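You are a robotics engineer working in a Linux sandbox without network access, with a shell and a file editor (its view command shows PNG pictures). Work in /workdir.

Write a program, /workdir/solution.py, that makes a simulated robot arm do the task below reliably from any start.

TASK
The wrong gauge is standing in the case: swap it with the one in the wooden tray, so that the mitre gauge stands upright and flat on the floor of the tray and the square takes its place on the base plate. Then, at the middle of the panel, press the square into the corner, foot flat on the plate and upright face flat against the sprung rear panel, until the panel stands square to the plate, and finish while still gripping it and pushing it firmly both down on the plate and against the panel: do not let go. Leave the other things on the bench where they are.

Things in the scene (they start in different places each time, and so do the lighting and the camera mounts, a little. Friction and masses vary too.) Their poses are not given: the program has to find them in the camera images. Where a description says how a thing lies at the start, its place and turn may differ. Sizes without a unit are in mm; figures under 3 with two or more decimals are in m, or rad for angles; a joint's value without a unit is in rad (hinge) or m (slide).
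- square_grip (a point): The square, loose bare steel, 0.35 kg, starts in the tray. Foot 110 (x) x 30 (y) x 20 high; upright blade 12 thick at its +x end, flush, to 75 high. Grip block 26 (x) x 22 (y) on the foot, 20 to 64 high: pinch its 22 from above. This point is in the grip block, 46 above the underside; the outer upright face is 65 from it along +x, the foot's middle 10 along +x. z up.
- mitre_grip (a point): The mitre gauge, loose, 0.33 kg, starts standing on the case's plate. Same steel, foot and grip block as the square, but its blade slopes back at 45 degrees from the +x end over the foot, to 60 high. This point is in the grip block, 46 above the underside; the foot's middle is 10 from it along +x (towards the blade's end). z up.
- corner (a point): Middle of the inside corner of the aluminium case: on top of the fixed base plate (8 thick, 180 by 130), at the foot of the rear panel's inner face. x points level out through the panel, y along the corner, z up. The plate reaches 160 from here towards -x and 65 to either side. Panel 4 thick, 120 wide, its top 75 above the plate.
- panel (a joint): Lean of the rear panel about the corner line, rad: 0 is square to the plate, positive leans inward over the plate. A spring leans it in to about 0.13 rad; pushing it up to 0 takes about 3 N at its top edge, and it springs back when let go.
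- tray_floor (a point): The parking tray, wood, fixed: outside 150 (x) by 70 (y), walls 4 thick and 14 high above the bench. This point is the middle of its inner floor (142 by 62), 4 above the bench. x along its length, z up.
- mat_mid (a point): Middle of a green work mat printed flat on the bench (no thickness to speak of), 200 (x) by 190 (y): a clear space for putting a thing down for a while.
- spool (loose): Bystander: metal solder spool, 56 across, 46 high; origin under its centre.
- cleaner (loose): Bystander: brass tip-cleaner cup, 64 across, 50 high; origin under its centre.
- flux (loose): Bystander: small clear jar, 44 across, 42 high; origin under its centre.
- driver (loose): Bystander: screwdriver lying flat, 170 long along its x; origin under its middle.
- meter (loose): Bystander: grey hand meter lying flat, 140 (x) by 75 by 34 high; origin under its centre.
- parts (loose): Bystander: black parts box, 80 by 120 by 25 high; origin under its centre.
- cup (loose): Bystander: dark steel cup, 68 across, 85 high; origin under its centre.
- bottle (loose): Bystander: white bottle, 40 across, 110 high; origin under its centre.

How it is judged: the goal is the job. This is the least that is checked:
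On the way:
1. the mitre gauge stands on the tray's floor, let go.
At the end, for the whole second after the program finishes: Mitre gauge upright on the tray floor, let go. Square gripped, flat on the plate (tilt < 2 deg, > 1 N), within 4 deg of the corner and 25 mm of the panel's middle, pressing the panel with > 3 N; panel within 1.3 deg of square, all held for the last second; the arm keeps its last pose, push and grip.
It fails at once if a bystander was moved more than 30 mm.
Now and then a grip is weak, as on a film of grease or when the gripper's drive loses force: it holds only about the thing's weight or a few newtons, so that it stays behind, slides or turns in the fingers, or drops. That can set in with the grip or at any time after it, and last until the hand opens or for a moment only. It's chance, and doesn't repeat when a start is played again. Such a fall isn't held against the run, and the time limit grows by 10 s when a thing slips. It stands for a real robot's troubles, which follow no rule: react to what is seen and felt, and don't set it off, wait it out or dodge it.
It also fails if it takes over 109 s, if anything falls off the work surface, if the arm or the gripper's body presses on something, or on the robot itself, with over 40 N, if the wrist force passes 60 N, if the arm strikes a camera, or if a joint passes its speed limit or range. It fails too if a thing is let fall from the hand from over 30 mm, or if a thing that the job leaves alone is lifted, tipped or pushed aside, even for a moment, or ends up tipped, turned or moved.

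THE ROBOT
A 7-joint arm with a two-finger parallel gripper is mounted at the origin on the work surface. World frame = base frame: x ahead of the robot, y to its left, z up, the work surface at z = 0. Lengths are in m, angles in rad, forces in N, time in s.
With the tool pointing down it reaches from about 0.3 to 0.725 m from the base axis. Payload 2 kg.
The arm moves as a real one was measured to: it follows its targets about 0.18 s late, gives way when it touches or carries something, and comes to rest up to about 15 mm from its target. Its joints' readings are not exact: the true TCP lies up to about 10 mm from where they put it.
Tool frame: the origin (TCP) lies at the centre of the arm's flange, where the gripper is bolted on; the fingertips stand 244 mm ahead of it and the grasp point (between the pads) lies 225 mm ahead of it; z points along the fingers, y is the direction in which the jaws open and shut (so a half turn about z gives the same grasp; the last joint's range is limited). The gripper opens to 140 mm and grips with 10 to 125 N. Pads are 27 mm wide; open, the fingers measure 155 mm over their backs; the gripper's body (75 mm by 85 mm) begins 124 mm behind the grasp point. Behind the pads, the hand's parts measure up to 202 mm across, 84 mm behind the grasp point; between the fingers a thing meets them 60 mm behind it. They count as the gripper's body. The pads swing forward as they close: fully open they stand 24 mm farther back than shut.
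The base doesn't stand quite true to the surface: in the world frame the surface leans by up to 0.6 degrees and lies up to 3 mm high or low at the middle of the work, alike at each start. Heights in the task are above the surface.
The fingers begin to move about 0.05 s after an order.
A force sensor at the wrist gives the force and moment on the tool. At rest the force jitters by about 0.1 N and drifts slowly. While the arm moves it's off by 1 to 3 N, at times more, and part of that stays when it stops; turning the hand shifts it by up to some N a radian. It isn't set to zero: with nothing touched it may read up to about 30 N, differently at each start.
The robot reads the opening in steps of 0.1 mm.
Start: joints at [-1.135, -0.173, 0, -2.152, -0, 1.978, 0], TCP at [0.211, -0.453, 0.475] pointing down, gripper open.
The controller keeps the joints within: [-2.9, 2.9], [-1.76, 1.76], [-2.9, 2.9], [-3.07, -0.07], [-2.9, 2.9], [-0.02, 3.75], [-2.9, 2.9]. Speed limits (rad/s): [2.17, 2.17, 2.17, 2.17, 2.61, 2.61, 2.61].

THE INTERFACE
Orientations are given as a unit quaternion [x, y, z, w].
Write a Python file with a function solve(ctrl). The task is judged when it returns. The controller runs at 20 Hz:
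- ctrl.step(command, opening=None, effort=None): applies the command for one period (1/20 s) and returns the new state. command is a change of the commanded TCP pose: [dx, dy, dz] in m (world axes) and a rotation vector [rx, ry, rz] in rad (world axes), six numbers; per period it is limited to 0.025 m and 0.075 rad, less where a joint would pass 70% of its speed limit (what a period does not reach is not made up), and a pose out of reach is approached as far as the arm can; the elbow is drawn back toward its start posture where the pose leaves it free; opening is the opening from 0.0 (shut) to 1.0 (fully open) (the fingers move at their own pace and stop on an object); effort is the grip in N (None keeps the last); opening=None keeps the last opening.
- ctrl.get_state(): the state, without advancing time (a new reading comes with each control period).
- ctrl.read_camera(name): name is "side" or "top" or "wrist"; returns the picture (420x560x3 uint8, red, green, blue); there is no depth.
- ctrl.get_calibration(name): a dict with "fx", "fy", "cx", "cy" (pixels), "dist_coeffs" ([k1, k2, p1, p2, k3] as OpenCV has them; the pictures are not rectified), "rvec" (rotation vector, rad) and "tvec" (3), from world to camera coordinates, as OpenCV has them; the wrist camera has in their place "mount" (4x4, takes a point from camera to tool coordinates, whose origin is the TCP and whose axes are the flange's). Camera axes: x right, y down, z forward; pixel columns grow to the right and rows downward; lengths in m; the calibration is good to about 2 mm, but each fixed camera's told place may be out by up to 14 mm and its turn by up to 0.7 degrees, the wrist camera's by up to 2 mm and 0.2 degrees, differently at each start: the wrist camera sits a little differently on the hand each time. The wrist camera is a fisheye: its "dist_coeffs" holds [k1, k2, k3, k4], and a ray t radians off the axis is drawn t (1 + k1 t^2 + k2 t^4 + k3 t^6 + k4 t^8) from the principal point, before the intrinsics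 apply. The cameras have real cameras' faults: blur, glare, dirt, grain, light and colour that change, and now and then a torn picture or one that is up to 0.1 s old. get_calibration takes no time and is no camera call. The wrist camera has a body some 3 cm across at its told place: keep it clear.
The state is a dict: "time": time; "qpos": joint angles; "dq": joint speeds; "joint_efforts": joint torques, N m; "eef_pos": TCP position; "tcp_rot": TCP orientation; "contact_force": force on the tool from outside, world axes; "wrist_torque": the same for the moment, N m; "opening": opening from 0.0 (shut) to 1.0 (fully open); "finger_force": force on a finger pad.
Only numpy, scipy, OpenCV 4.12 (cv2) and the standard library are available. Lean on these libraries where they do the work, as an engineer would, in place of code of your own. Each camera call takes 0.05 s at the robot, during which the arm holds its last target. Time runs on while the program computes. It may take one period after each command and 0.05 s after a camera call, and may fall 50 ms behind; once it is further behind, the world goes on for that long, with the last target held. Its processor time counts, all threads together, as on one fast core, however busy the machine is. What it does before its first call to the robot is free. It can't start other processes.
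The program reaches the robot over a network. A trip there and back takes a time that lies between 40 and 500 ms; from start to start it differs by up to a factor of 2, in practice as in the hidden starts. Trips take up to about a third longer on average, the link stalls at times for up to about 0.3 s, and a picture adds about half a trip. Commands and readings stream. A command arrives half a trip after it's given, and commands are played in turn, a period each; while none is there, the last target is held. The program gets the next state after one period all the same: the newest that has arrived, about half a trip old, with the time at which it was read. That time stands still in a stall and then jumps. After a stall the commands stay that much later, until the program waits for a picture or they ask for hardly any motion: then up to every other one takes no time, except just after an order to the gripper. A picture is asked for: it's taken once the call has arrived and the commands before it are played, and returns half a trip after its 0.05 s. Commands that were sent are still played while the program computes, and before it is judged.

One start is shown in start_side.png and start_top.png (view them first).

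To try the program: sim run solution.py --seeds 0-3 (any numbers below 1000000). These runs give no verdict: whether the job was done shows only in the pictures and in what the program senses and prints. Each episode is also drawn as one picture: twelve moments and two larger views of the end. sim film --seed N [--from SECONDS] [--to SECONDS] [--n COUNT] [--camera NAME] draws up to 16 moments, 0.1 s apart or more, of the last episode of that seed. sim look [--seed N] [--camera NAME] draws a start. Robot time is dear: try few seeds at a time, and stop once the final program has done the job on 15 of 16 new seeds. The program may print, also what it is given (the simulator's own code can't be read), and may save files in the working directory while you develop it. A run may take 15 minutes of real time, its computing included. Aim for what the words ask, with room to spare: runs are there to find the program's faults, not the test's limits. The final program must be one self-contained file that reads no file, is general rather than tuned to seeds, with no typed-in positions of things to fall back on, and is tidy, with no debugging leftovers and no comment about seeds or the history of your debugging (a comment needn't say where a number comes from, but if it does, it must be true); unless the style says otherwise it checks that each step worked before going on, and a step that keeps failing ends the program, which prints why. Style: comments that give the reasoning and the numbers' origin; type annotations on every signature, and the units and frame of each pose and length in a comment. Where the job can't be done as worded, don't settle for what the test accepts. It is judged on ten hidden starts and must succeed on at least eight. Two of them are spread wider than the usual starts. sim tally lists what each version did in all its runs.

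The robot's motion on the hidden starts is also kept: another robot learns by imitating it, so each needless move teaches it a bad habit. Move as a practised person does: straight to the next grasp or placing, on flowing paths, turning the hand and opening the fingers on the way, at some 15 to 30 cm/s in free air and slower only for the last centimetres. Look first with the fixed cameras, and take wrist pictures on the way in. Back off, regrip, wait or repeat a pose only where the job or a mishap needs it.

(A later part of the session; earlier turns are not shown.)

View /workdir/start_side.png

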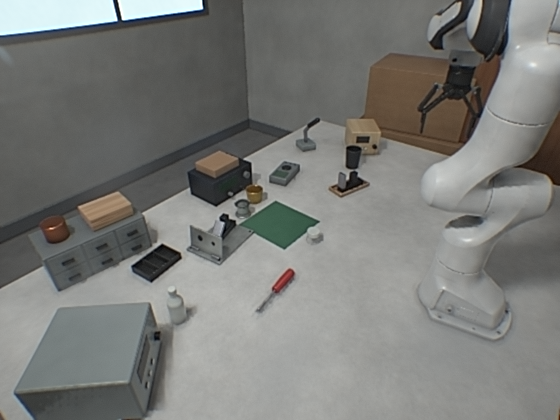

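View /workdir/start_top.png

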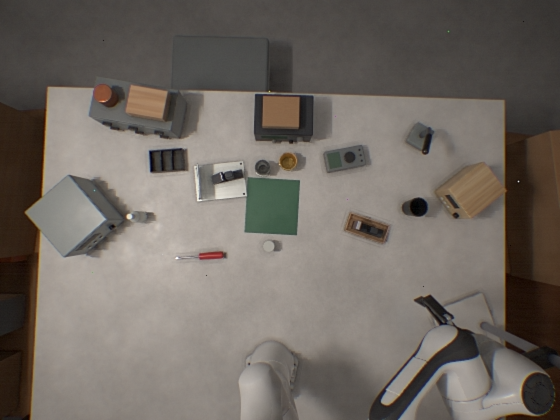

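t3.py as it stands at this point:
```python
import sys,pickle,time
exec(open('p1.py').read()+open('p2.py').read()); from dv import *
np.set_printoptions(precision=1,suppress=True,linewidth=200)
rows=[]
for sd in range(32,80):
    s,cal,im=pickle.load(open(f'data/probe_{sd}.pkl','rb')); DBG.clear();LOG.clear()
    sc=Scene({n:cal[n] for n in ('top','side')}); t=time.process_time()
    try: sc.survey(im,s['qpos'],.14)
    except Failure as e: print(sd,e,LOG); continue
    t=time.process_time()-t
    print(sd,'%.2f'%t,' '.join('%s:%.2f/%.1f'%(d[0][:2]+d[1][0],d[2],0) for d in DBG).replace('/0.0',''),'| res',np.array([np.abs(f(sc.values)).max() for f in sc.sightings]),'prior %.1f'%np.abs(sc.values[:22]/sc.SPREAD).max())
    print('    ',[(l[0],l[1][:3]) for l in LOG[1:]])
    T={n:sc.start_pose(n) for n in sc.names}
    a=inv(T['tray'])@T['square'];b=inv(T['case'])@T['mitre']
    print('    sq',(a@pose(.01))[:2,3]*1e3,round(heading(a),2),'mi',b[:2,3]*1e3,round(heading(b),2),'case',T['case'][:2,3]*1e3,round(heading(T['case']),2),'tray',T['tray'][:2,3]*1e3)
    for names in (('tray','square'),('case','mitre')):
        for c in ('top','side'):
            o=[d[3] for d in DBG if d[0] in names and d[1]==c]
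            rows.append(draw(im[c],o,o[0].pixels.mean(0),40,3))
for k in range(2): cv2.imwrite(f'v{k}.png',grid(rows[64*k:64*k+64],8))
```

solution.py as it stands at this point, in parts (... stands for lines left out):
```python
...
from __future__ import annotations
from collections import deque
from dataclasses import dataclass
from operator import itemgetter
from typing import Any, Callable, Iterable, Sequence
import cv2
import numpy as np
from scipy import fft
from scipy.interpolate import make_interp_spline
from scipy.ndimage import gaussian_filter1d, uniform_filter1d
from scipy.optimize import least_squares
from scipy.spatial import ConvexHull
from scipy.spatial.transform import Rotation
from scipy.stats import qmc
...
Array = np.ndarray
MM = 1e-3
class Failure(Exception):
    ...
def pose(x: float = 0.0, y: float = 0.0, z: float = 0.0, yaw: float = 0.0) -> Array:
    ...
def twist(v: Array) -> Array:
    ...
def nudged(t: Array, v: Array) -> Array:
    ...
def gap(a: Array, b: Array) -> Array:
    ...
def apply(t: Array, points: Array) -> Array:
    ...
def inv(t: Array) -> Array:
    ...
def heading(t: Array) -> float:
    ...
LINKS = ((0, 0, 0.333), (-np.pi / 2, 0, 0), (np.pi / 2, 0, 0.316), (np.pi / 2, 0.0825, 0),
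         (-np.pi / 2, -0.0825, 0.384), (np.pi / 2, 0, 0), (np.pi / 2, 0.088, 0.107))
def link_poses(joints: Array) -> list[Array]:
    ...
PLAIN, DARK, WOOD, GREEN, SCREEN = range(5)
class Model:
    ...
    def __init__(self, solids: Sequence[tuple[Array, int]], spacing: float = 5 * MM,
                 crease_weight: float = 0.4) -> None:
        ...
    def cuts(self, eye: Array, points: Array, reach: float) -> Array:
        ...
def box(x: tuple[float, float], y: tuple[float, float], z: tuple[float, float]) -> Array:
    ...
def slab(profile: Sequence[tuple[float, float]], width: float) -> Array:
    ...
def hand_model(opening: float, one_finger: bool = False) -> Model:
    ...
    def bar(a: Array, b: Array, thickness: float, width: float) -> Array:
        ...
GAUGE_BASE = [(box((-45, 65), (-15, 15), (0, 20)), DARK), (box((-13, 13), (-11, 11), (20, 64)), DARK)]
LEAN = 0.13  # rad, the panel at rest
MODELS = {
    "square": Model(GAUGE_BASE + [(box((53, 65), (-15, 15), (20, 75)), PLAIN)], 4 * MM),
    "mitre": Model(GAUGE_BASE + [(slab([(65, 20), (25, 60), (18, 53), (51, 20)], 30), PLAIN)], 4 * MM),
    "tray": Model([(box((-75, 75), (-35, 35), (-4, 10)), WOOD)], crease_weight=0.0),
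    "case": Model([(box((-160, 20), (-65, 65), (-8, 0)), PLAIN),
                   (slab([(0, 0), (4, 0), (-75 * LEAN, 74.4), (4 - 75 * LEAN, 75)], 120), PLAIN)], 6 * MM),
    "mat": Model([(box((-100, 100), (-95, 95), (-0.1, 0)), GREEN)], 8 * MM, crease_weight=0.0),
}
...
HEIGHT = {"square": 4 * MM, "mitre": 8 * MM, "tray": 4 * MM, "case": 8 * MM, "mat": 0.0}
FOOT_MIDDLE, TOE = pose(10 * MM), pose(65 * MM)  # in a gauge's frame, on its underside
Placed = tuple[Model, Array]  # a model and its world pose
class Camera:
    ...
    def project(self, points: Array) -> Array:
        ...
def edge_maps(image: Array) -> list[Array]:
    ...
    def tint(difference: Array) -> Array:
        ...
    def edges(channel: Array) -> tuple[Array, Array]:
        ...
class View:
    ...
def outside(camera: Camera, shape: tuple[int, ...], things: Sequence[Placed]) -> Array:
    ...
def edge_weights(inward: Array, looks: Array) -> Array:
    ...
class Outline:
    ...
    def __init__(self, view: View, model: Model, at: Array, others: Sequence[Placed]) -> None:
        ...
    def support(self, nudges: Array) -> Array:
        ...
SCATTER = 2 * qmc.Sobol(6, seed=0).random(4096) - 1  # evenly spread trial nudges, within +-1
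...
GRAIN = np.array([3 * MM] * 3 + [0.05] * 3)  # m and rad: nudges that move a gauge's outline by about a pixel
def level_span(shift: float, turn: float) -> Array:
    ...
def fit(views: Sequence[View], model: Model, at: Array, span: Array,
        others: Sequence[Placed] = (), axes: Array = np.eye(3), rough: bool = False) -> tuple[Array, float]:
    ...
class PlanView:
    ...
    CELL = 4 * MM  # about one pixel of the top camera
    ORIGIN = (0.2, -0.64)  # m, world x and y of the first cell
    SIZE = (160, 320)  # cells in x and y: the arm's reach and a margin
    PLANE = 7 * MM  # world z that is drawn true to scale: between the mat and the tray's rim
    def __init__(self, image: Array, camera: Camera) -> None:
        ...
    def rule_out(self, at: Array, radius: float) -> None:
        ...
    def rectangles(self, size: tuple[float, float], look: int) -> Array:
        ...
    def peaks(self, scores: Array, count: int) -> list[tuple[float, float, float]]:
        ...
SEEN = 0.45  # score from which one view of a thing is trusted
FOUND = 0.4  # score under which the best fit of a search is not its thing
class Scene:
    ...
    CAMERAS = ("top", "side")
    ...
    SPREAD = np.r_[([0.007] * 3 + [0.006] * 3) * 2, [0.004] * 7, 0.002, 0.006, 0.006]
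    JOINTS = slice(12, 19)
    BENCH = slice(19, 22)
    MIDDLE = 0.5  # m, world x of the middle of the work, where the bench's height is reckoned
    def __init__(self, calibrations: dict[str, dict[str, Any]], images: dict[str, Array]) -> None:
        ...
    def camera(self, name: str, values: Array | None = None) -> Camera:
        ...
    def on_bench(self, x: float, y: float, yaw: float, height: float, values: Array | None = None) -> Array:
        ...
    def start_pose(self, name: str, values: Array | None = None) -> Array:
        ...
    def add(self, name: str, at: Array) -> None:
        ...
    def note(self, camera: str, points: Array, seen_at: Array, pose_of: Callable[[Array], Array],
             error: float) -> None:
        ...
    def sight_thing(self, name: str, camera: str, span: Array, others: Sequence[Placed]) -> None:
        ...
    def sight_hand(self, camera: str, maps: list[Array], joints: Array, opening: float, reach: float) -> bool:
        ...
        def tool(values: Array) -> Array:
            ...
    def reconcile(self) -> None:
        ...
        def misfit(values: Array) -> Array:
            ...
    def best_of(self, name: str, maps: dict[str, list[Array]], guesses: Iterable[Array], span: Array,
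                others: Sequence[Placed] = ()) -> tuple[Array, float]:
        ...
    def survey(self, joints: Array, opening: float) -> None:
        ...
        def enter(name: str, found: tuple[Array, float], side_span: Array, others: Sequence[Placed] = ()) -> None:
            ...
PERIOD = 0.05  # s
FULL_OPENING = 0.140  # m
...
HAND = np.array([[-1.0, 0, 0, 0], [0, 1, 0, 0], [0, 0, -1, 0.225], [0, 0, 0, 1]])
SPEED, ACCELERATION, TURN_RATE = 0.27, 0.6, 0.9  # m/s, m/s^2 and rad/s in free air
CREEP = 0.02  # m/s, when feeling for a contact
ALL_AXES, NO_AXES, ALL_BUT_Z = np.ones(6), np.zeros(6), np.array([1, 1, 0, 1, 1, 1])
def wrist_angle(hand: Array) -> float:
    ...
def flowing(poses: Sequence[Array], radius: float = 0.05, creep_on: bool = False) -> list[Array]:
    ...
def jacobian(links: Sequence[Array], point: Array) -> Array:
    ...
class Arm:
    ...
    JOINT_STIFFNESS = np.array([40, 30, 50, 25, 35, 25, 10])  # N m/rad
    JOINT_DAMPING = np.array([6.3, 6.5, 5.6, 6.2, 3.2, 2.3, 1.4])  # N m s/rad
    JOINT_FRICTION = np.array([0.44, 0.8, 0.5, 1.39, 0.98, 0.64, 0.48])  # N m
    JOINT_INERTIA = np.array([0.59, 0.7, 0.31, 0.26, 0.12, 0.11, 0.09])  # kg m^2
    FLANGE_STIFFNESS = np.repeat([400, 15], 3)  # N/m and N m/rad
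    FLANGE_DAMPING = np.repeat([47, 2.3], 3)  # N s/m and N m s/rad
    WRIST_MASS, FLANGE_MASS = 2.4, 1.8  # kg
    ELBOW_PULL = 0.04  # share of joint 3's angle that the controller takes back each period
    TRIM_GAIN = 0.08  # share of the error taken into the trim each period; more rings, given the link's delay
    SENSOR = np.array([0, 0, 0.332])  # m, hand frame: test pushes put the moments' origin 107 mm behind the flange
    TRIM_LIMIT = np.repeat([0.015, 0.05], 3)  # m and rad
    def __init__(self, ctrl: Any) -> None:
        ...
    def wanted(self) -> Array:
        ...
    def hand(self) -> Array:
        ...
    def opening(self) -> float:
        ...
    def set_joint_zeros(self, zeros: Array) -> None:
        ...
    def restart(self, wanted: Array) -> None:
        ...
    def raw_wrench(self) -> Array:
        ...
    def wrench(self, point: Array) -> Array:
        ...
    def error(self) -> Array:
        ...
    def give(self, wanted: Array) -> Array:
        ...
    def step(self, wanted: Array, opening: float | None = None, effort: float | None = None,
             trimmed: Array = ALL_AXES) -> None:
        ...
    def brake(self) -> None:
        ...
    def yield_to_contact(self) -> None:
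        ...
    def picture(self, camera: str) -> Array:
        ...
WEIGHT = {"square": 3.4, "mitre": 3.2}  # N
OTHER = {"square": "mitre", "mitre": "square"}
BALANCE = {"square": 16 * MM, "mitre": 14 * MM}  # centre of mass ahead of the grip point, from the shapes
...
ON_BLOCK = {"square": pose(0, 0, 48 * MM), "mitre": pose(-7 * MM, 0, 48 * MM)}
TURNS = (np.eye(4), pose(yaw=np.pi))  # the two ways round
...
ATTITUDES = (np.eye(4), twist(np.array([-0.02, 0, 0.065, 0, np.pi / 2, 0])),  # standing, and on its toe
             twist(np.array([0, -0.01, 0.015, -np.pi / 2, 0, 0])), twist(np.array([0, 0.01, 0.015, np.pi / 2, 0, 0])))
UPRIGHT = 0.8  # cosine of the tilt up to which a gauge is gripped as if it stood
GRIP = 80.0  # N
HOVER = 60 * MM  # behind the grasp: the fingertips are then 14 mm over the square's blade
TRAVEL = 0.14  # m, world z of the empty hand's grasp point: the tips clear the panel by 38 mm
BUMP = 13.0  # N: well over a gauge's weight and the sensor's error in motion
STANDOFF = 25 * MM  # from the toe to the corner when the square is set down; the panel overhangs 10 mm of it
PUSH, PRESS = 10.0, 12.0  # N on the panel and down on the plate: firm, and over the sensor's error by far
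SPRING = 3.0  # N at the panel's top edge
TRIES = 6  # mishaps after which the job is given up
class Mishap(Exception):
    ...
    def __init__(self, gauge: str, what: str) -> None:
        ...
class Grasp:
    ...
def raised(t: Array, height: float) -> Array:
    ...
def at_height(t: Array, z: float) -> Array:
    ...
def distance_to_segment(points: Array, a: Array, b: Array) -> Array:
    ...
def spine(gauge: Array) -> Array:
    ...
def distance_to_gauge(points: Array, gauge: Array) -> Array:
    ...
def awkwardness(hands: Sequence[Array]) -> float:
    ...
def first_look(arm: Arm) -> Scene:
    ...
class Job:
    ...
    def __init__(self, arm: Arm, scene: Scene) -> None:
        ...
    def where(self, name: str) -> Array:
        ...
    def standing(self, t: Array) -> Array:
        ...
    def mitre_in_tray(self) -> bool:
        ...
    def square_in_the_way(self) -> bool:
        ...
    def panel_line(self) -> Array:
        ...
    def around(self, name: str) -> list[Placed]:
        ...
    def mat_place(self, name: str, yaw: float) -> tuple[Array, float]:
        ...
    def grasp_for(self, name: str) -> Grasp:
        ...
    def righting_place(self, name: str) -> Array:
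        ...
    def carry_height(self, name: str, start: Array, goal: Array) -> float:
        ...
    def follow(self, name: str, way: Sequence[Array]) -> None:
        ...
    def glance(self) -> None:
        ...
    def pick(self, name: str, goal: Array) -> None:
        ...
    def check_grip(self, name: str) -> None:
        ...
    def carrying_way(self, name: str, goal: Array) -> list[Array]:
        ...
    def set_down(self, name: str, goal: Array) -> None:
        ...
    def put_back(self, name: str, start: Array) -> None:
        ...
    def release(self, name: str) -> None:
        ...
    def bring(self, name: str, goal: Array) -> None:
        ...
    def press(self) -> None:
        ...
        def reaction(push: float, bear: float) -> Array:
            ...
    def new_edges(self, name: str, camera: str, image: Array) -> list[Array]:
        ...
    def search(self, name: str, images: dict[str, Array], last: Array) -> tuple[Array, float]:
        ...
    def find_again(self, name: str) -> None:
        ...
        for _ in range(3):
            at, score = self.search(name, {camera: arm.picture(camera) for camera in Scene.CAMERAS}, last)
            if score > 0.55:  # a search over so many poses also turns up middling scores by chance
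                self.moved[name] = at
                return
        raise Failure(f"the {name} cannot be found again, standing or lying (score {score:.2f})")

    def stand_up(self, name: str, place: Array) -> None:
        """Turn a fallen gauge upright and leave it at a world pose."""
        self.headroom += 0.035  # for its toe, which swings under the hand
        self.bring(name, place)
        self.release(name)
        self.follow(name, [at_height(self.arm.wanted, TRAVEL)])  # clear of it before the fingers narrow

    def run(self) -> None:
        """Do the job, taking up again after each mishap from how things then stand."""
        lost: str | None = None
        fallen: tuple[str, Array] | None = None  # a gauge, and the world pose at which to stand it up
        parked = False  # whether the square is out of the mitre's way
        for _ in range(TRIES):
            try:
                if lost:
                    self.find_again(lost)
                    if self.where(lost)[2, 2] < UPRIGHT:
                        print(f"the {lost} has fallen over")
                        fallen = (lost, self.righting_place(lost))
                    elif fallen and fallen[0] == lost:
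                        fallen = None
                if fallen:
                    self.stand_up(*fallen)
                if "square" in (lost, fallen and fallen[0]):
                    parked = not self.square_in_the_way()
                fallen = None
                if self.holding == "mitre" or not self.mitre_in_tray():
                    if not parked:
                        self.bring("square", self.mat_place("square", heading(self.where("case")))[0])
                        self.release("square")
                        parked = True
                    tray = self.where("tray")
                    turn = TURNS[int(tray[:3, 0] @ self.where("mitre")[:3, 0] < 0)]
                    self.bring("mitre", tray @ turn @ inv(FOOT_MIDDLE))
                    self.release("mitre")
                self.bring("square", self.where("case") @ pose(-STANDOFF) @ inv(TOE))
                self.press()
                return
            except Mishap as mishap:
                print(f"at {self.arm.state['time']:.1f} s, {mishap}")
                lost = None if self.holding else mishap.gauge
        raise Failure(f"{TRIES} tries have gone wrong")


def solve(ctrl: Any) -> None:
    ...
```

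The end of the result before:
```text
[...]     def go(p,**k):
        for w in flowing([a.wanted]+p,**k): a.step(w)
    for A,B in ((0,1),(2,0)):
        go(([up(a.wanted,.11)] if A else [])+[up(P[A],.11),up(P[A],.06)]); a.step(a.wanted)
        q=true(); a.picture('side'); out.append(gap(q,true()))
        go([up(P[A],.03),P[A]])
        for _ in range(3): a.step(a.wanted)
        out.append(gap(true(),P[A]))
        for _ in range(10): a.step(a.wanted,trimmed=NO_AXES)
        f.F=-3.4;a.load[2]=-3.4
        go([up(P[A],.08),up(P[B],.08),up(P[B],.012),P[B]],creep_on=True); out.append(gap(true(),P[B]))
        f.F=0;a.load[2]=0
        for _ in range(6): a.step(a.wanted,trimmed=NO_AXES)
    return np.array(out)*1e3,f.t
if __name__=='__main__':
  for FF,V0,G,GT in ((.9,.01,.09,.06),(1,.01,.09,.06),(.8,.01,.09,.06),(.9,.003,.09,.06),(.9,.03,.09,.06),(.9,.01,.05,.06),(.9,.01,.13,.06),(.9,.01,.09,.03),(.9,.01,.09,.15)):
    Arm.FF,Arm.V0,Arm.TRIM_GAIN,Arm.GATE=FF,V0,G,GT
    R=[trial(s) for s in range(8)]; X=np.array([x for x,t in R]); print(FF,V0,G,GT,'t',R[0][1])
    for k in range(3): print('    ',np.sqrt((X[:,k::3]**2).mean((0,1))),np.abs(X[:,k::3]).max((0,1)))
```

```bash
cd /workdir && python - <<'EOF'
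s=open('job.py').read()
a='''                    if self.where(lost)[2, 2] < UPRIGHT:
                        print(f"the {lost} has fallen over")
                        fallen = (lost, self.righting_place(lost))
                    elif fallen and fallen[0] == lost:
                        fallen = None
                if fallen:
                    self.stand_up(*fallen)
                if "square" in (lost, fallen and fallen[0]):
                    parked = not self.square_in_the_way()
                fallen = None
'''
b='''                    if self.where(lost)[2, 2] < UPRIGHT:
                        print(f"the {lost} has fallen over")
                    if lost == "square":
                        parked = self.where(lost)[2, 2] < UPRIGHT or not self.square_in_the_way()
                self.stand_up_fallen()
'''
assert a in s; s=s.replace(a,b)
a='''        fallen: tuple[str, Array] | None = None  # a gauge, and the world pose at which to stand it up
'''
s=s.replace(a,'')
a=s[s.index('    def stand_up(self'):s.index('    def run(self')]
b='''    def stand_up_fallen(self) -> None:
        """Turn any gauge that has fallen over upright, and leave it on the mat."""
        for name in WEIGHT:
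            if self.holding is None and self.where(name)[2, 2] < UPRIGHT:
                place = self.righting_place(name)
                self.pick(name, place)
                self.headroom = 0.035  # for its toe, which swings under the hand
                try:
                    self.set_down(name, place)
                except Mishap as mishap:
                    if self.holding:  # in this grip it can go nowhere else
                        raise Failure(f"cannot stand it up again; {mishap}") from None
                    raise
                self.release(name)
                self.follow(name, [at_height(self.arm.wanted, TRAVEL)])  # clear of it before the fingers narrow

'''
s=s.replace(a,b)
open('job.py','w').write(s)
EOF
python build.py; cat > t3.py <<'EOF'
import sys,pickle,time
exec(open('solution.py').read())
np.set_printoptions(precision=1,suppress=True,linewidth=200)
class A: pass
for sd in range(0,80):
    s,cal,im=pickle.load(open(f'data/probe_{sd}.pkl','rb'))
    t=time.process_time(); sc=Scene({n:cal[n] for n in ('top','side')},{n:im[n] for n in ('top','side')}); 
    try: sc.survey(s['qpos'],.14)
    except Failure as e: print(sd,e); continue
    t=time.process_time()-t
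    T={n:sc.start_pose(n) for n in sc.names}
    a=inv(T['tray'])@T['square'];b=inv(T['case'])@T['mitre']
    j=Job(None,sc); P,m=j.mat_place('square',heading(T['case']))
    hs=[j.carry_height('square',T['square'],P)]; j.moved['square']=P
    G=T['tray']@TURNS[int(T['tray'][:3,0]@T['mitre'][:3,0]<0)]@inv(FOOT_MIDDLE)
    class Ar: wanted=T['mitre']@ON_BLOCK['mitre']
    j.arm=Ar; j.held=inv(ON_BLOCK['mitre']); hs.append(j.carrying_way('mitre',G)[1][2,3]-.048); j.moved['mitre']=G
    hs.append(j.carry_height('square',P,T['case']@pose(-STANDOFF)@inv(TOE)))
    print(sd,'%.2f'%t,len(sc.sightings),'sq',(a@pose(.01))[:2,3]*1e3,round(heading(a),2),'mi',b[:2,3]*1e3,round(heading(b),2),'park',round(m,3),np.array(hs)*1e3)
EOF
OMP_NUM_THREADS=1 python t3.py
```

```text
0 0.62 12 sq [6.2 4.2] 0.04 mi [-114.6    6.9] 0.19 park 0.007 [72. 72. 72.]
1 0.57 12 sq [-4.7  3.4] -0.02 mi [-92.8  -3.5] -0.17 park 0.007 [ 72. 114. 114.]
2 0.56 12 sq [2.2 0.9] 0.0 mi [-92.4  -5.7] 0.22 park 0.008 [ 72. 104.  72.]
3 0.53 12 sq [-3.2 -0.5] -0.05 mi [-97.4  13.6] -0.12 park 0.007 [ 72. 114. 114.]
4 0.57 12 sq [-1.3  3.7] 0.02 mi [-88.2  15.6] 0.24 park 0.007 [ 72. 104.  72.]
5 0.55 12 sq [10.  2.] -0.02 mi [-86.7  17.2] -0.06 park 0.008 [ 72.  114.1 114. ]
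6 0.54 12 sq [-6.9 -4. ] -0.08 mi [-86.4  15.3] -0.23 park 0.007 [72. 72. 72.]
7 0.55 12 sq [ 1.9 -3. ] -0.02 mi [-102.3    2. ] 0.23 park 0.007 [ 72. 114. 114.]
8 0.57 12 sq [-2.4 -2.4] -0.02 mi [-104.6   12.1] -0.15 park 0.007 [72. 72. 72.]
9 0.56 12 sq [ 1.1 -0.1] -0.04 mi [-88.2  22.4] -0.09 park 0.004 [ 72. 114. 114.]
10 0.60 12 sq [5.7 2.3] 0.0 mi [-94.2  11.5] -0.18 park 0.008 [72. 72. 72.]
11 0.57 12 sq [ 0.3 -1. ] 0.02 mi [-105.1  -17.5] 0.12 park 0.008 [72. 72. 72.]
12 0.58 12 sq [ 5.2 -4.5] -0.05 mi [-104.8   -0.2] 0.02 park 0.007 [ 72. 114. 114.]
13 0.58 12 sq [ 9. -0.] -0.05 mi [-103.2   15.2] 0.04 park 0.008 [ 72. 114. 114.]
14 0.47 12 sq [4.  2.9] -0.01 mi [-93.   -5.2] -0.13 park 0.007 [ 72. 114. 114.]
15 0.53 12 sq [4.6 2.9] 0.02 mi [-84.6 -18.1] -0.05 park 0.008 [72. 72. 72.]
16 0.54 12 sq [ 3.6 -2.9] -0.03 mi [-91.7  18.3] 0.09 park 0.008 [ 72. 114. 114.]
17 0.56 12 sq [-6.6 -2.4] -0.04 mi [-85.6  11.6] 0.04 park 0.007 [72. 72. 72.]
18 0.61 12 sq [-4.1 -2.2] 0.06 mi [-87.1  18. ] 0.07 park 0.003 [ 72. 114. 114.]
19 0.59 12 sq [5.6 4.2] -0.01 mi [-95.1   9.7] -0.02 park 0.007 [ 72. 114. 114.]
20 0.58 12 sq [-0.1  0.9] -0.01 mi [-110.   -16.1] 0.15 park 0.004 [ 72. 114. 114.]
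21 0.58 12 sq [ 2.4 -2.2] 0.02 mi [-108.7   16.7] -0.15 park 0.001 [ 72. 104.  72.]
22 0.55 12 sq [2.9 0. ] 0.0 mi [-106.9   -8. ] -0.03 park 0.007 [ 72. 114. 114.]
23 0.56 12 sq [-1.9 -0.9] -0.05 mi [-100.7   -6.4] 0.03 park 0.007 [72. 72. 72.]
24 0.46 12 sq [7.1 2.4] 0.03 mi [-111.8   11.9] -0.15 park 0.003 [ 72. 114. 114.]
25 0.51 12 sq [-5.   3.1] 0.0 mi [-89.  -13.3] 0.07 park 0.006 [ 72. 104.  72.]
26 0.49 12 sq [-5.9  0.1] 0.06 mi [-99.4 -11.8] 0.02 park 0.005 [ 72. 104.  72.]
27 0.53 12 sq [10.3  0.8] 0.03 mi [-87.6 -11. ] 0.14 park 0.005 [ 72. 114. 114.]
28 0.56 11 sq [ 2.3 -2.3] 0.02 mi [-113.4   22. ] -0.14 park 0.008 [72. 72. 72.]
29 0.55 12 sq [-2.6  5.1] 0.03 mi [-91.8   1.3] 0.15 park 0.008 [72. 72. 72.]
30 0.57 12 sq [-1.5 -1.9] 0.02 mi [-100.5   -1.9] 0.07 park 0.005 [ 72. 104.  72.]
31 0.56 12 sq [-2.4  2. ] 0.02 mi [-106.2    1.3] -0.12 park 0.005 [ 72. 114. 114.]
32 0.57 12 sq [ 1.7 -2.1] 0.0 mi [-85.5   0.7] -0.05 park 0.005 [ 72. 114. 114.]
33 0.50 12 sq [ 3.3 -1.7] -0.05 mi [-108.8  -19.3] 0.16 park 0.008 [ 72. 114. 114.]
34 0.50 11 sq [6.2 4.1] 0.02 mi [-110.7   13.2] 0.21 park 0.008 [72. 72. 72.]
35 0.48 12 sq [10.2  3.8] 0.06 mi [-97.6 -18.9] -0.24 park 0.007 [ 72. 114. 114.]
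36 0.60 12 sq [-5.9 -2.4] 0.03 mi [-87.4  -6.1] -0.15 park 0.007 [72. 72. 72.]
37 0.58 12 sq [-6.   3.3] -0.03 mi [-110.1   13. ] -0.1 park 0.006 [ 72. 114. 114.]
38 0.62 12 sq [-1.4 -4.1] -0.01 mi [-92.1  -0.5] -0.03 park 0.007 [ 72. 104.  72.]
39 0.61 12 sq [3.9 3.1] -0.03 mi [-108.4  -10.8] 0.02 park 0.005 [ 72. 114. 114.]
40 0.60 12 sq [ 3.6 -4.5] 0.02 mi [-111.3  -14.9] -0.13 park 0.006 [ 72.  114.1 114. ]
41 0.57 12 sq [-0.1  1.9] -0.01 mi [-101.8    4.4] 0.22 park 0.005 [72. 72. 72.]
42 0.49 12 sq [-1.3 -3.1] 0.03 mi [-88.9  -0.8] 0.07 park 0.008 [ 72. 104.  72.]
43 0.49 12 sq [-1.8  4.4] -0.01 mi [-106.    -2.5] -0.09 park 0.007 [72. 72. 72.]
44 0.52 12 sq [1.6 4.9] 0.05 mi [-82.8   8.7] 0.15 park 0.008 [72.  72.1 72. ]
45 0.53 12 sq [1.2 1.7] 0.04 mi [-98.6  18.3] 0.17 park 0.008 [ 72. 104.  72.]
46 0.54 12 sq [2.9 4.7] 0.05 mi [-111.8   13. ] -0.22 park 0.007 [72. 72. 72.]
47 0.60 12 sq [-3.2  2.6] 0.01 mi [-91.8   2.2] -0.12 park 0.007 [72. 72. 72.]
48 0.61 12 sq [-1.8 -3.7] 0.01 mi [-101.5  -10.8] 0.09 park 0.007 [ 72. 104.  72.]
49 0.59 12 sq [-7.2  5.7] -0.04 mi [-92.3  20. ] -0.25 park 0.007 [72. 72. 72.]
50 0.58 12 sq [-5.9  4.8] 0.02 mi [-105.7  -11.9] 0.05 park 0.005 [72.  72.1 72. ]
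51 0.59 12 sq [0.3 4.4] -0.03 mi [-93.5  -0.8] -0.15 park 0.006 [ 72. 114. 114.]
52 0.56 12 sq [7.4 5.9] -0.05 mi [-112.3   20.5] 0.02 park 0.008 [ 72. 114. 114.]
53 0.54 12 sq [ 3.1 -3. ] 0.01 mi [-92.5 -14.4] 0.19 park 0.004 [ 72. 114. 114.]
54 0.57 12 sq [9.2 2.5] -0.05 mi [-107.1   11.6] 0.16 park 0.006 [ 72. 114. 114.]
55 0.58 12 sq [ 2.6 -2.4] -0.05 mi [-104.9  -15.1] 0.03 park 0.006 [ 72. 114. 114.]
56 0.59 12 sq [-3.3 -4. ] 0.06 mi [-113.5   14.3] -0.07 park 0.004 [ 72. 104.  72.]
57 0.60 12 sq [-2.3 -2.9] 0.07 mi [-86.5   3.6] -0.22 park 0.006 [ 72. 104.  72.]
58 0.61 12 sq [7.7 2. ] 0.05 mi [-100.3   -9. ] 0.21 park 0.004 [ 72. 114. 114.]
59 0.57 12 sq [ 9.6 -2.2] -0.03 mi [-99.5  16.6] -0.08 park 0.005 [ 72. 114. 114.]
60 0.47 12 sq [-2.5  1.3] 0.01 mi [-90.4   2.7] 0.02 park 0.007 [ 72. 114. 114.]
61 0.51 12 sq [4.4 1.2] 0.02 mi [-93.6 -10.8] -0.19 park 0.008 [ 72. 114. 114.]
62 0.52 12 sq [-0.3  3.4] -0.05 mi [-106.2  -13.5] 0.07 park 0.007 [ 72. 114. 114.]
63 0.50 12 sq [10.5  1.8] -0.06 mi [-105.5   -4.8] 0.01 park 0.007 [ 72. 114. 114.]
64 0.53 12 sq [-5.8 -1. ] 0.04 mi [-115.2   18.6] 0.0 park 0.008 [ 72. 114. 114.]
65 0.53 12 sq [-7.1  0.3] 0.02 mi [-96.8   0.3] 0.09 park 0.007 [ 72. 114. 114.]
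66 0.50 12 sq [8.  2.8] -0.03 mi [-91.8  -9. ] -0.18 park 0.004 [ 72. 114. 114.]
67 0.49 12 sq [ 7.  -2.1] 0.05 mi [-92.5  21.1] -0.08 park 0.008 [ 72. 114. 114.]
68 0.50 12 sq [-6.7 -3.3] 0.08 mi [-95.7  -6.8] -0.03 park 0.003 [ 72. 104.  72.]
69 0.51 12 sq [0.9 2.1] 0.06 mi [-95.5 -23. ] 0.18 park 0.007 [72. 72. 72.]
70 0.48 12 sq [-4.9 -4.1] -0.05 mi [-111.5  -10. ] 0.11 park 0.004 [ 72. 104.  72.]
71 0.50 12 sq [-6.9  3.8] -0.01 mi [-97.1  15.9] 0.03 park 0.008 [72. 72. 72.]
72 0.52 11 sq [11.5  4.8] -0.02 mi [-103.    -1.8] 0.16 park 0.007 [ 72. 114. 114.]
73 0.49 11 sq [ 4.1 -1.3] -0.03 mi [-97.1 -19.5] 0.11 park 0.006 [ 72. 114. 114.]
74 0.48 12 sq [ 6.  -0.9] 0.02 mi [-88.5  14.5] -0.2 park 0.007 [ 72. 114. 114.]
75 0.51 12 sq [-9.7 -2. ] -0.03 mi [-109.7   21.1] 0.17 park 0.007 [72. 72. 72.]
76 0.50 12 sq [-3.7 -2.4] -0.01 mi [-102.6   -8.5] -0.24 park 0.007 [72. 72. 72.]
77 0.51 12 sq [5.5 2.7] -0.03 mi [-105.3   17. ] 0.14 park 0.006 [ 72. 114. 114.]
78 0.49 12 sq [5.3 5.6] 0.02 mi [-93.5  13.6] 0.21 park 0.005 [ 72. 114. 114.]
79 0.50 12 sq [2.6 0.2] -0.05 mi [-117.1   13.4] 0.19 park 0.007 [ 72. 114. 114.]
```

```bash
cd /workdir && cat > wrap.py <<'EOF'


# ---- dev wrapper
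import pickle,time as _time
np.set_printoptions(suppress=True,linewidth=200,precision=1)
TRACE=[];PICS=[];PHASE=[''];JOB=[];SEARCHES=[]
def _hook(cls,name,after=None,before=None):
    f=getattr(cls,name)
    def g(self,*a,**k):
        if before: before(self,*a)
        r=f(self,*a,**k)
        if after: after(self,r,*a)
        return r
    setattr(cls,name,g)
_hook(Arm,'step',lambda s,r,w,*a: TRACE.append((s.state,s.hand(),w,s.sent,s.trim.copy(),s.tare.copy(),PHASE[0])))
_hook(Arm,'picture',lambda s,r,c: PICS.append((c,s.state,r)))
_hook(Job,'__init__',lambda s,r,*a: JOB.append(s))
def _ph(n):
    def b(s,*a): PHASE[0]=n
    return b
for _n in ('pick','set_down','release','press','find_again','put_back'): _hook(Job,_n,before=_ph(_n))
_hook(Job,'pick',lambda s,r,n,g: print('  %.1f picked'%s.arm.state['time'],n,round(s.arm.opening()*1e3,1),gap(np.eye(4),s.held@s.grasp.at)*1e3,'q7 %.2f'%s.arm.state['qpos'][6]))
_hook(Job,'set_down',lambda s,r,n,g: print('  %.1f down'%s.arm.state['time'],n,gap(g,s.arm.hand()@s.held)*1e3,'F',s.arm.wrench(np.zeros(3))[:3],'q7 %.2f'%s.arm.state['qpos'][6]))
_hook(Job,'press',lambda s,r: print('  %.1f pressed'%s.arm.state['time'],gap(np.eye(4),inv(s.where('case'))@s.where('square')@TOE)*1e3))
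_hook(Job,'search',lambda s,r,n,im,last: (SEARCHES.append((n,last,dict(s.moved),s.taken_from,len(PICS))),print('  search',round(r[1],2),r[0][2,:3].round(2).tolist(),r[0][:3,3]*1e3)))
_hook(Scene,'best_of',lambda s,r,n,m,*a: list(m)==['side'] and print('  quick',round(r[1],2)))
_solve0=solve
def solve(ctrl):
    try: _solve0(ctrl)
    finally:
        j=JOB[-1]
        pickle.dump((TRACE,PICS,dict(cal={n:ctrl.get_calibration(n) for n in ('top','side')},values=j.scene.values,names=j.scene.names,moved=j.moved,searches=SEARCHES)),open('data/run_%d.pkl'%_time.time_ns(),'wb'))
EOF
cat solution.py wrap.py > dev.py; sim run dev.py --seeds 16-17
```

```text
seed 16: ran (29.54 s, 1.0 s of it while the program computed)
  peaks (forces smoothed over 0.04 s; joint_speed as a share of its limit): {'wrist_N': 16.41, 'joint_speed': 0.23}
  printed:
      7.0 picked square 19.8 [-0.2  0.   1.2  0.   0.   0. ] q7 -1.43
      10.0 down square [ 0.8  0.1  0.2 -3.9 -2.7 -3.6] F [-1.5 -0.5  4.2] q7 -1.52
      14.2 picked mitre 19.8 [ 1.3  0.   1.7  0.  -1.5  0. ] q7 -2.06
      18.1 down mitre [ 0.7  0.  -1.4  1.9 -2.1  2.9] F [-1.1 -1.4  7. ] q7 -1.49
      22.1 picked square 19.8 [0.3 0.  1.6 0.  3.4 0. ] q7 -1.52
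      25.4 down square [ 1.3  0.9  0.7  4.2 -3.7  4.3] F [-2.2  1.1  9.2] q7 -1.95
    done: the square presses the panel with 10 N and the plate with 16 N
      28.0 pressed [ 1.2 -1.7  0.5  0.7 -4.6  0.3]
seed 17: ran (28.06 s, 0.91 s of it while the program computed)
  peaks (forces smoothed over 0.04 s; joint_speed as a share of its limit): {'wrist_N': 19.2, 'joint_speed': 0.33}
  printed:
      5.1 picked square 19.6 [-0.3  0.   1.2  0.  -1.4  0. ] q7 1.13
      8.2 down square [ 0.3 -2.4  0.5 -4.3 -1.8 -0.1] F [-2.2 -0.3  7.4] q7 1.66
      12.5 picked mitre 19.5 [0.7 0.  0.8 0.  0.  0. ] q7 2.09
      16.5 down mitre [ 2.2  2.5  0.3  4.9 -5.1 -4.7] F [-1.8  1.7  8.6] q7 0.99
      20.7 picked square 19.6 [1.3 0.  1.2 0.  1.7 0. ] q7 1.61
      24.0 down square [ 1.1 -2.2 -0.8 -5.3 -4.  -4.4] F [-2.8 -1.7  7.5] q7 2.13
    done: the square presses the panel with 12 N and the plate with 19 N
      26.5 pressed [-0.1  0.2 -1.   3.9 -1.1 -0.4]
seed 16 drawn, picture: /workdir/pics/film_106_16.png
seed 17 drawn, picture: /workdir/pics/film_106_17.png
2 run
```

View /workdir/pics/film_106_17.png

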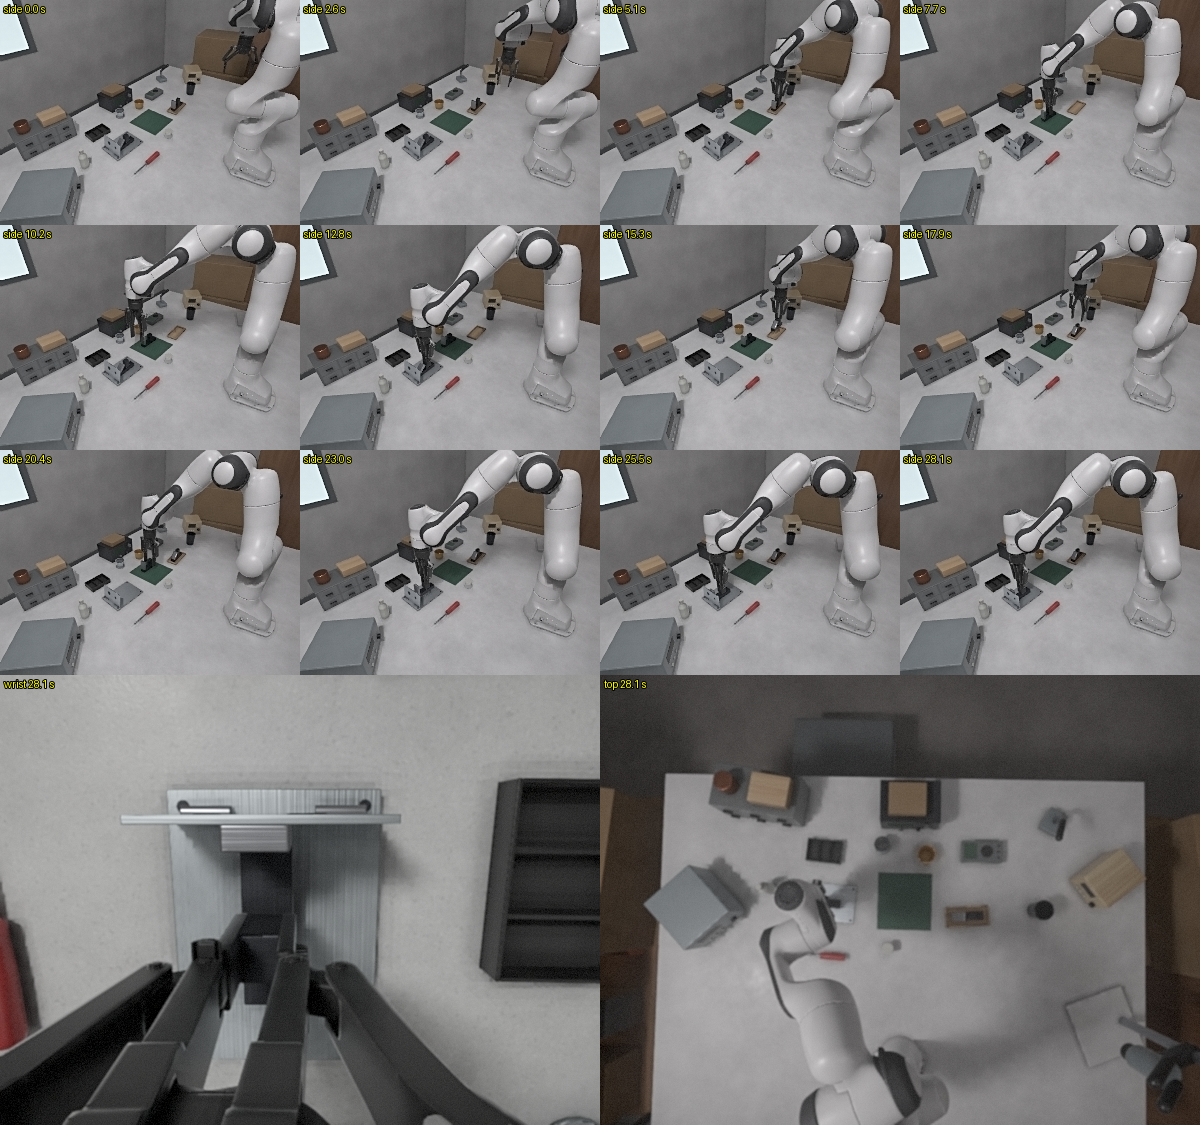

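```bash
cd /workdir && cat > topple.py <<'EOF'

_sd=Job.set_down; _gf=Job.grasp_for; ST={}
import os
def _mode():
    if 'mode' not in ST:
        n=int(open('ctr').read()); open('ctr','w').write(str(n+1)); ST['mode']=MODES[n%len(MODES)]; print('MODE',ST['mode'])
    return ST['mode']
def gf(s,name):
    g=_gf(s,name)
    if _mode()==('square','toe') and not ST.get('done'): g.at=g.at@twist(np.array([0,0,0,0,-.7,0]))
    return g
def sd(s,name,goal):
    who,how=_mode()
    if name!=who or ST.get('done'): return _sd(s,name,goal)
    ST['done']=1; arm=s.arm
    P=s.mat_place(name,heading(s.where('case')))[0]
    if how=='toe': G=P@pose(.0,0,.006)@twist(np.array([0,0,0,0,1.4,0]))@pose(-.065)
    else: G=P@pose(0,0,.026)@twist(np.array([0,0,0,how*.75,0,0]))
    T=G@inv(s.held); arm.load[2]=-3.3
    for w in flowing([arm.wanted,at_height(arm.wanted,.17),at_height(T,.17),T]): arm.step(w)
    arm.load[2]=0
    for _ in range(10): arm.step(arm.wanted,.05)
    U=at_height(P@ON_BLOCK[name]@min(TURNS,key=lambda t:awkwardness([T,P@t])),.16)
    for w in flowing([arm.wanted,T@pose(z=.08),U]): arm.step(w)
    s.holding=None; s.moved[name]=raised(P,.07); s.grasp=Grasp(np.eye(4))
    raise Mishap(name,'TOPPLED')
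Job.set_down=sd; Job.grasp_for=gf
_s1=solve
def solve(ctrl):
    ST.clear(); _s1(ctrl)
MODES=[('square',1),('square','toe'),('mitre',-1)]
EOF
echo 0 > ctr; cat solution.py wrap.py topple.py > ex6.py; for s in 18 19 20; do sim run ex6.py --seeds $s; done
```

```text
seed 18: ran (21.2 s, 1.67 s of it while the program computed)
  peaks (forces smoothed over 0.04 s; joint_speed as a share of its limit): {'wrist_N': 21.47, 'joint_speed': 0.66}
  printed:
    MODE ('square', 1)
      6.9 picked square 19.5 [ 0.5  0.   1.2  0.  -3.7  0. ] q7 -1.18
    at 11.6 s, square: TOPPLED
      quick 0.82
    at 13.6 s, mitre: the hand bumped into something
    at 13.7 s, mitre: the hand bumped into something
      quick 0.42
      search 0.86 [-0.0, -0.0, 1.0] [ 547.9 -204.8   10. ]
    stopped: the hand cannot get to the mitre
seed 18 drawn, picture: /workdir/pics/film_107_18.png
1 run
seed 19: ran (65.03 s, 3.49 s of it while the program computed)
  peaks (forces smoothed over 0.04 s; joint_speed as a share of its limit): {'wrist_N': 14.75, 'joint_speed': 0.43}
  printed:
    MODE ('square', 'toe')
      7.2 picked square 19.5 [ 0.3  0.   1.9 -0.   0.   0. ] q7 -2.25
    at 12.3 s, square: TOPPLED
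      quick 0.33
      search 0.58 [0.0, -0.0, 1.0] [574.9  55.4   0.6]
      20.7 picked square 20.4 [-0.9  0.   1.7  0.   3.   0. ] q7 -1.31
      26.4 down square [ 0.7  2.8 -0.3  8.1 -2.4  3.9] F [-2.   0.2  6.5] q7 1.76
    at 29.5 s, square: does not stand where it was left
      quick 0.39
      search 0.91 [-1.0, -0.0, 0.0] [579.9  57.1  65.5]
    the square has fallen over
      37.4 picked square 19.3 [ 0.1  0.  -0.1  0.  -3.8 -0. ] q7 0.80
      41.2 down square [  4.1  -4.6   4.1 -14.1 -21.2  11.5] F [-0.6  0.3  2.8] q7 2.44
      46.5 picked mitre 19.6 [-0.9  0.   1.   0.   0.6  0. ] q7 1.28
      50.8 down mitre [-1.4 -1.4 -0.5 -2.5 -3.8  0.8] F [-1.5 -0.3  4.8] q7 1.88
      55.0 picked square 19.7 [ 1.4  0.   1.7  0.  -4.6  0. ] q7 1.64
      60.7 down square [ 2.4 -1.   1.  -1.3 -4.4 -1.9] F [-1.   1.4  6.3] q7 -1.88
    done: the square presses the panel with 11 N and the plate with 12 N
      63.3 pressed [-0.6 -1.3  0.6  0.2 -1.6  5.1]
seed 19 drawn, picture: /workdir/pics/film_108_19.png
1 run
seed 20: ran (37.11 s, 3.16 s of it while the program computed)
  peaks (forces smoothed over 0.04 s; joint_speed as a share of its limit): {'wrist_N': 26.19, 'joint_speed': 0.71}
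  printed:
    MODE ('mitre', -1)
      6.7 picked square 20.4 [ 0.3  0.   1.8  0.  -2.7  0. ] q7 1.60
    at 8.0 s, square: the grip went weak
      quick 0.75
      11.7 picked square 19.5 [-1.1  0.  -0.4  0.   6.1  0. ] q7 1.55
      14.6 down square [ 1.3  1.   0.7 -1.4 -3.1 -6.2] F [-1.3 -0.2  4.4] q7 1.55
      18.8 picked mitre 19.8 [-1.2  0.   1.9  0.   0.4  0. ] q7 1.00
    at 23.5 s, mitre: TOPPLED
      quick 0.52
      search 0.48 [-1.0, -0.0, 0.0] [ 565.2 -111.6   74.8]
      search 0.74 [0.09, -0.05, 0.99] [503.7 -70.3  -0.1]
    at 31.5 s, mitre: the hand bumped into something
    at 31.5 s, mitre: the hand bumped into something
    at 32.1 s, mitre: the hand bumped into something
      quick 0.95
    at 35.5 s, mitre: the hand bumped into something
    stopped: 6 tries have gone wrong
seed 20 drawn, picture: /workdir/pics/film_109_20.png
1 run
```

View /workdir/pics/film_107_18.png

View /workdir/pics/film_108_19.png

View /workdir/pics/film_109_20.png

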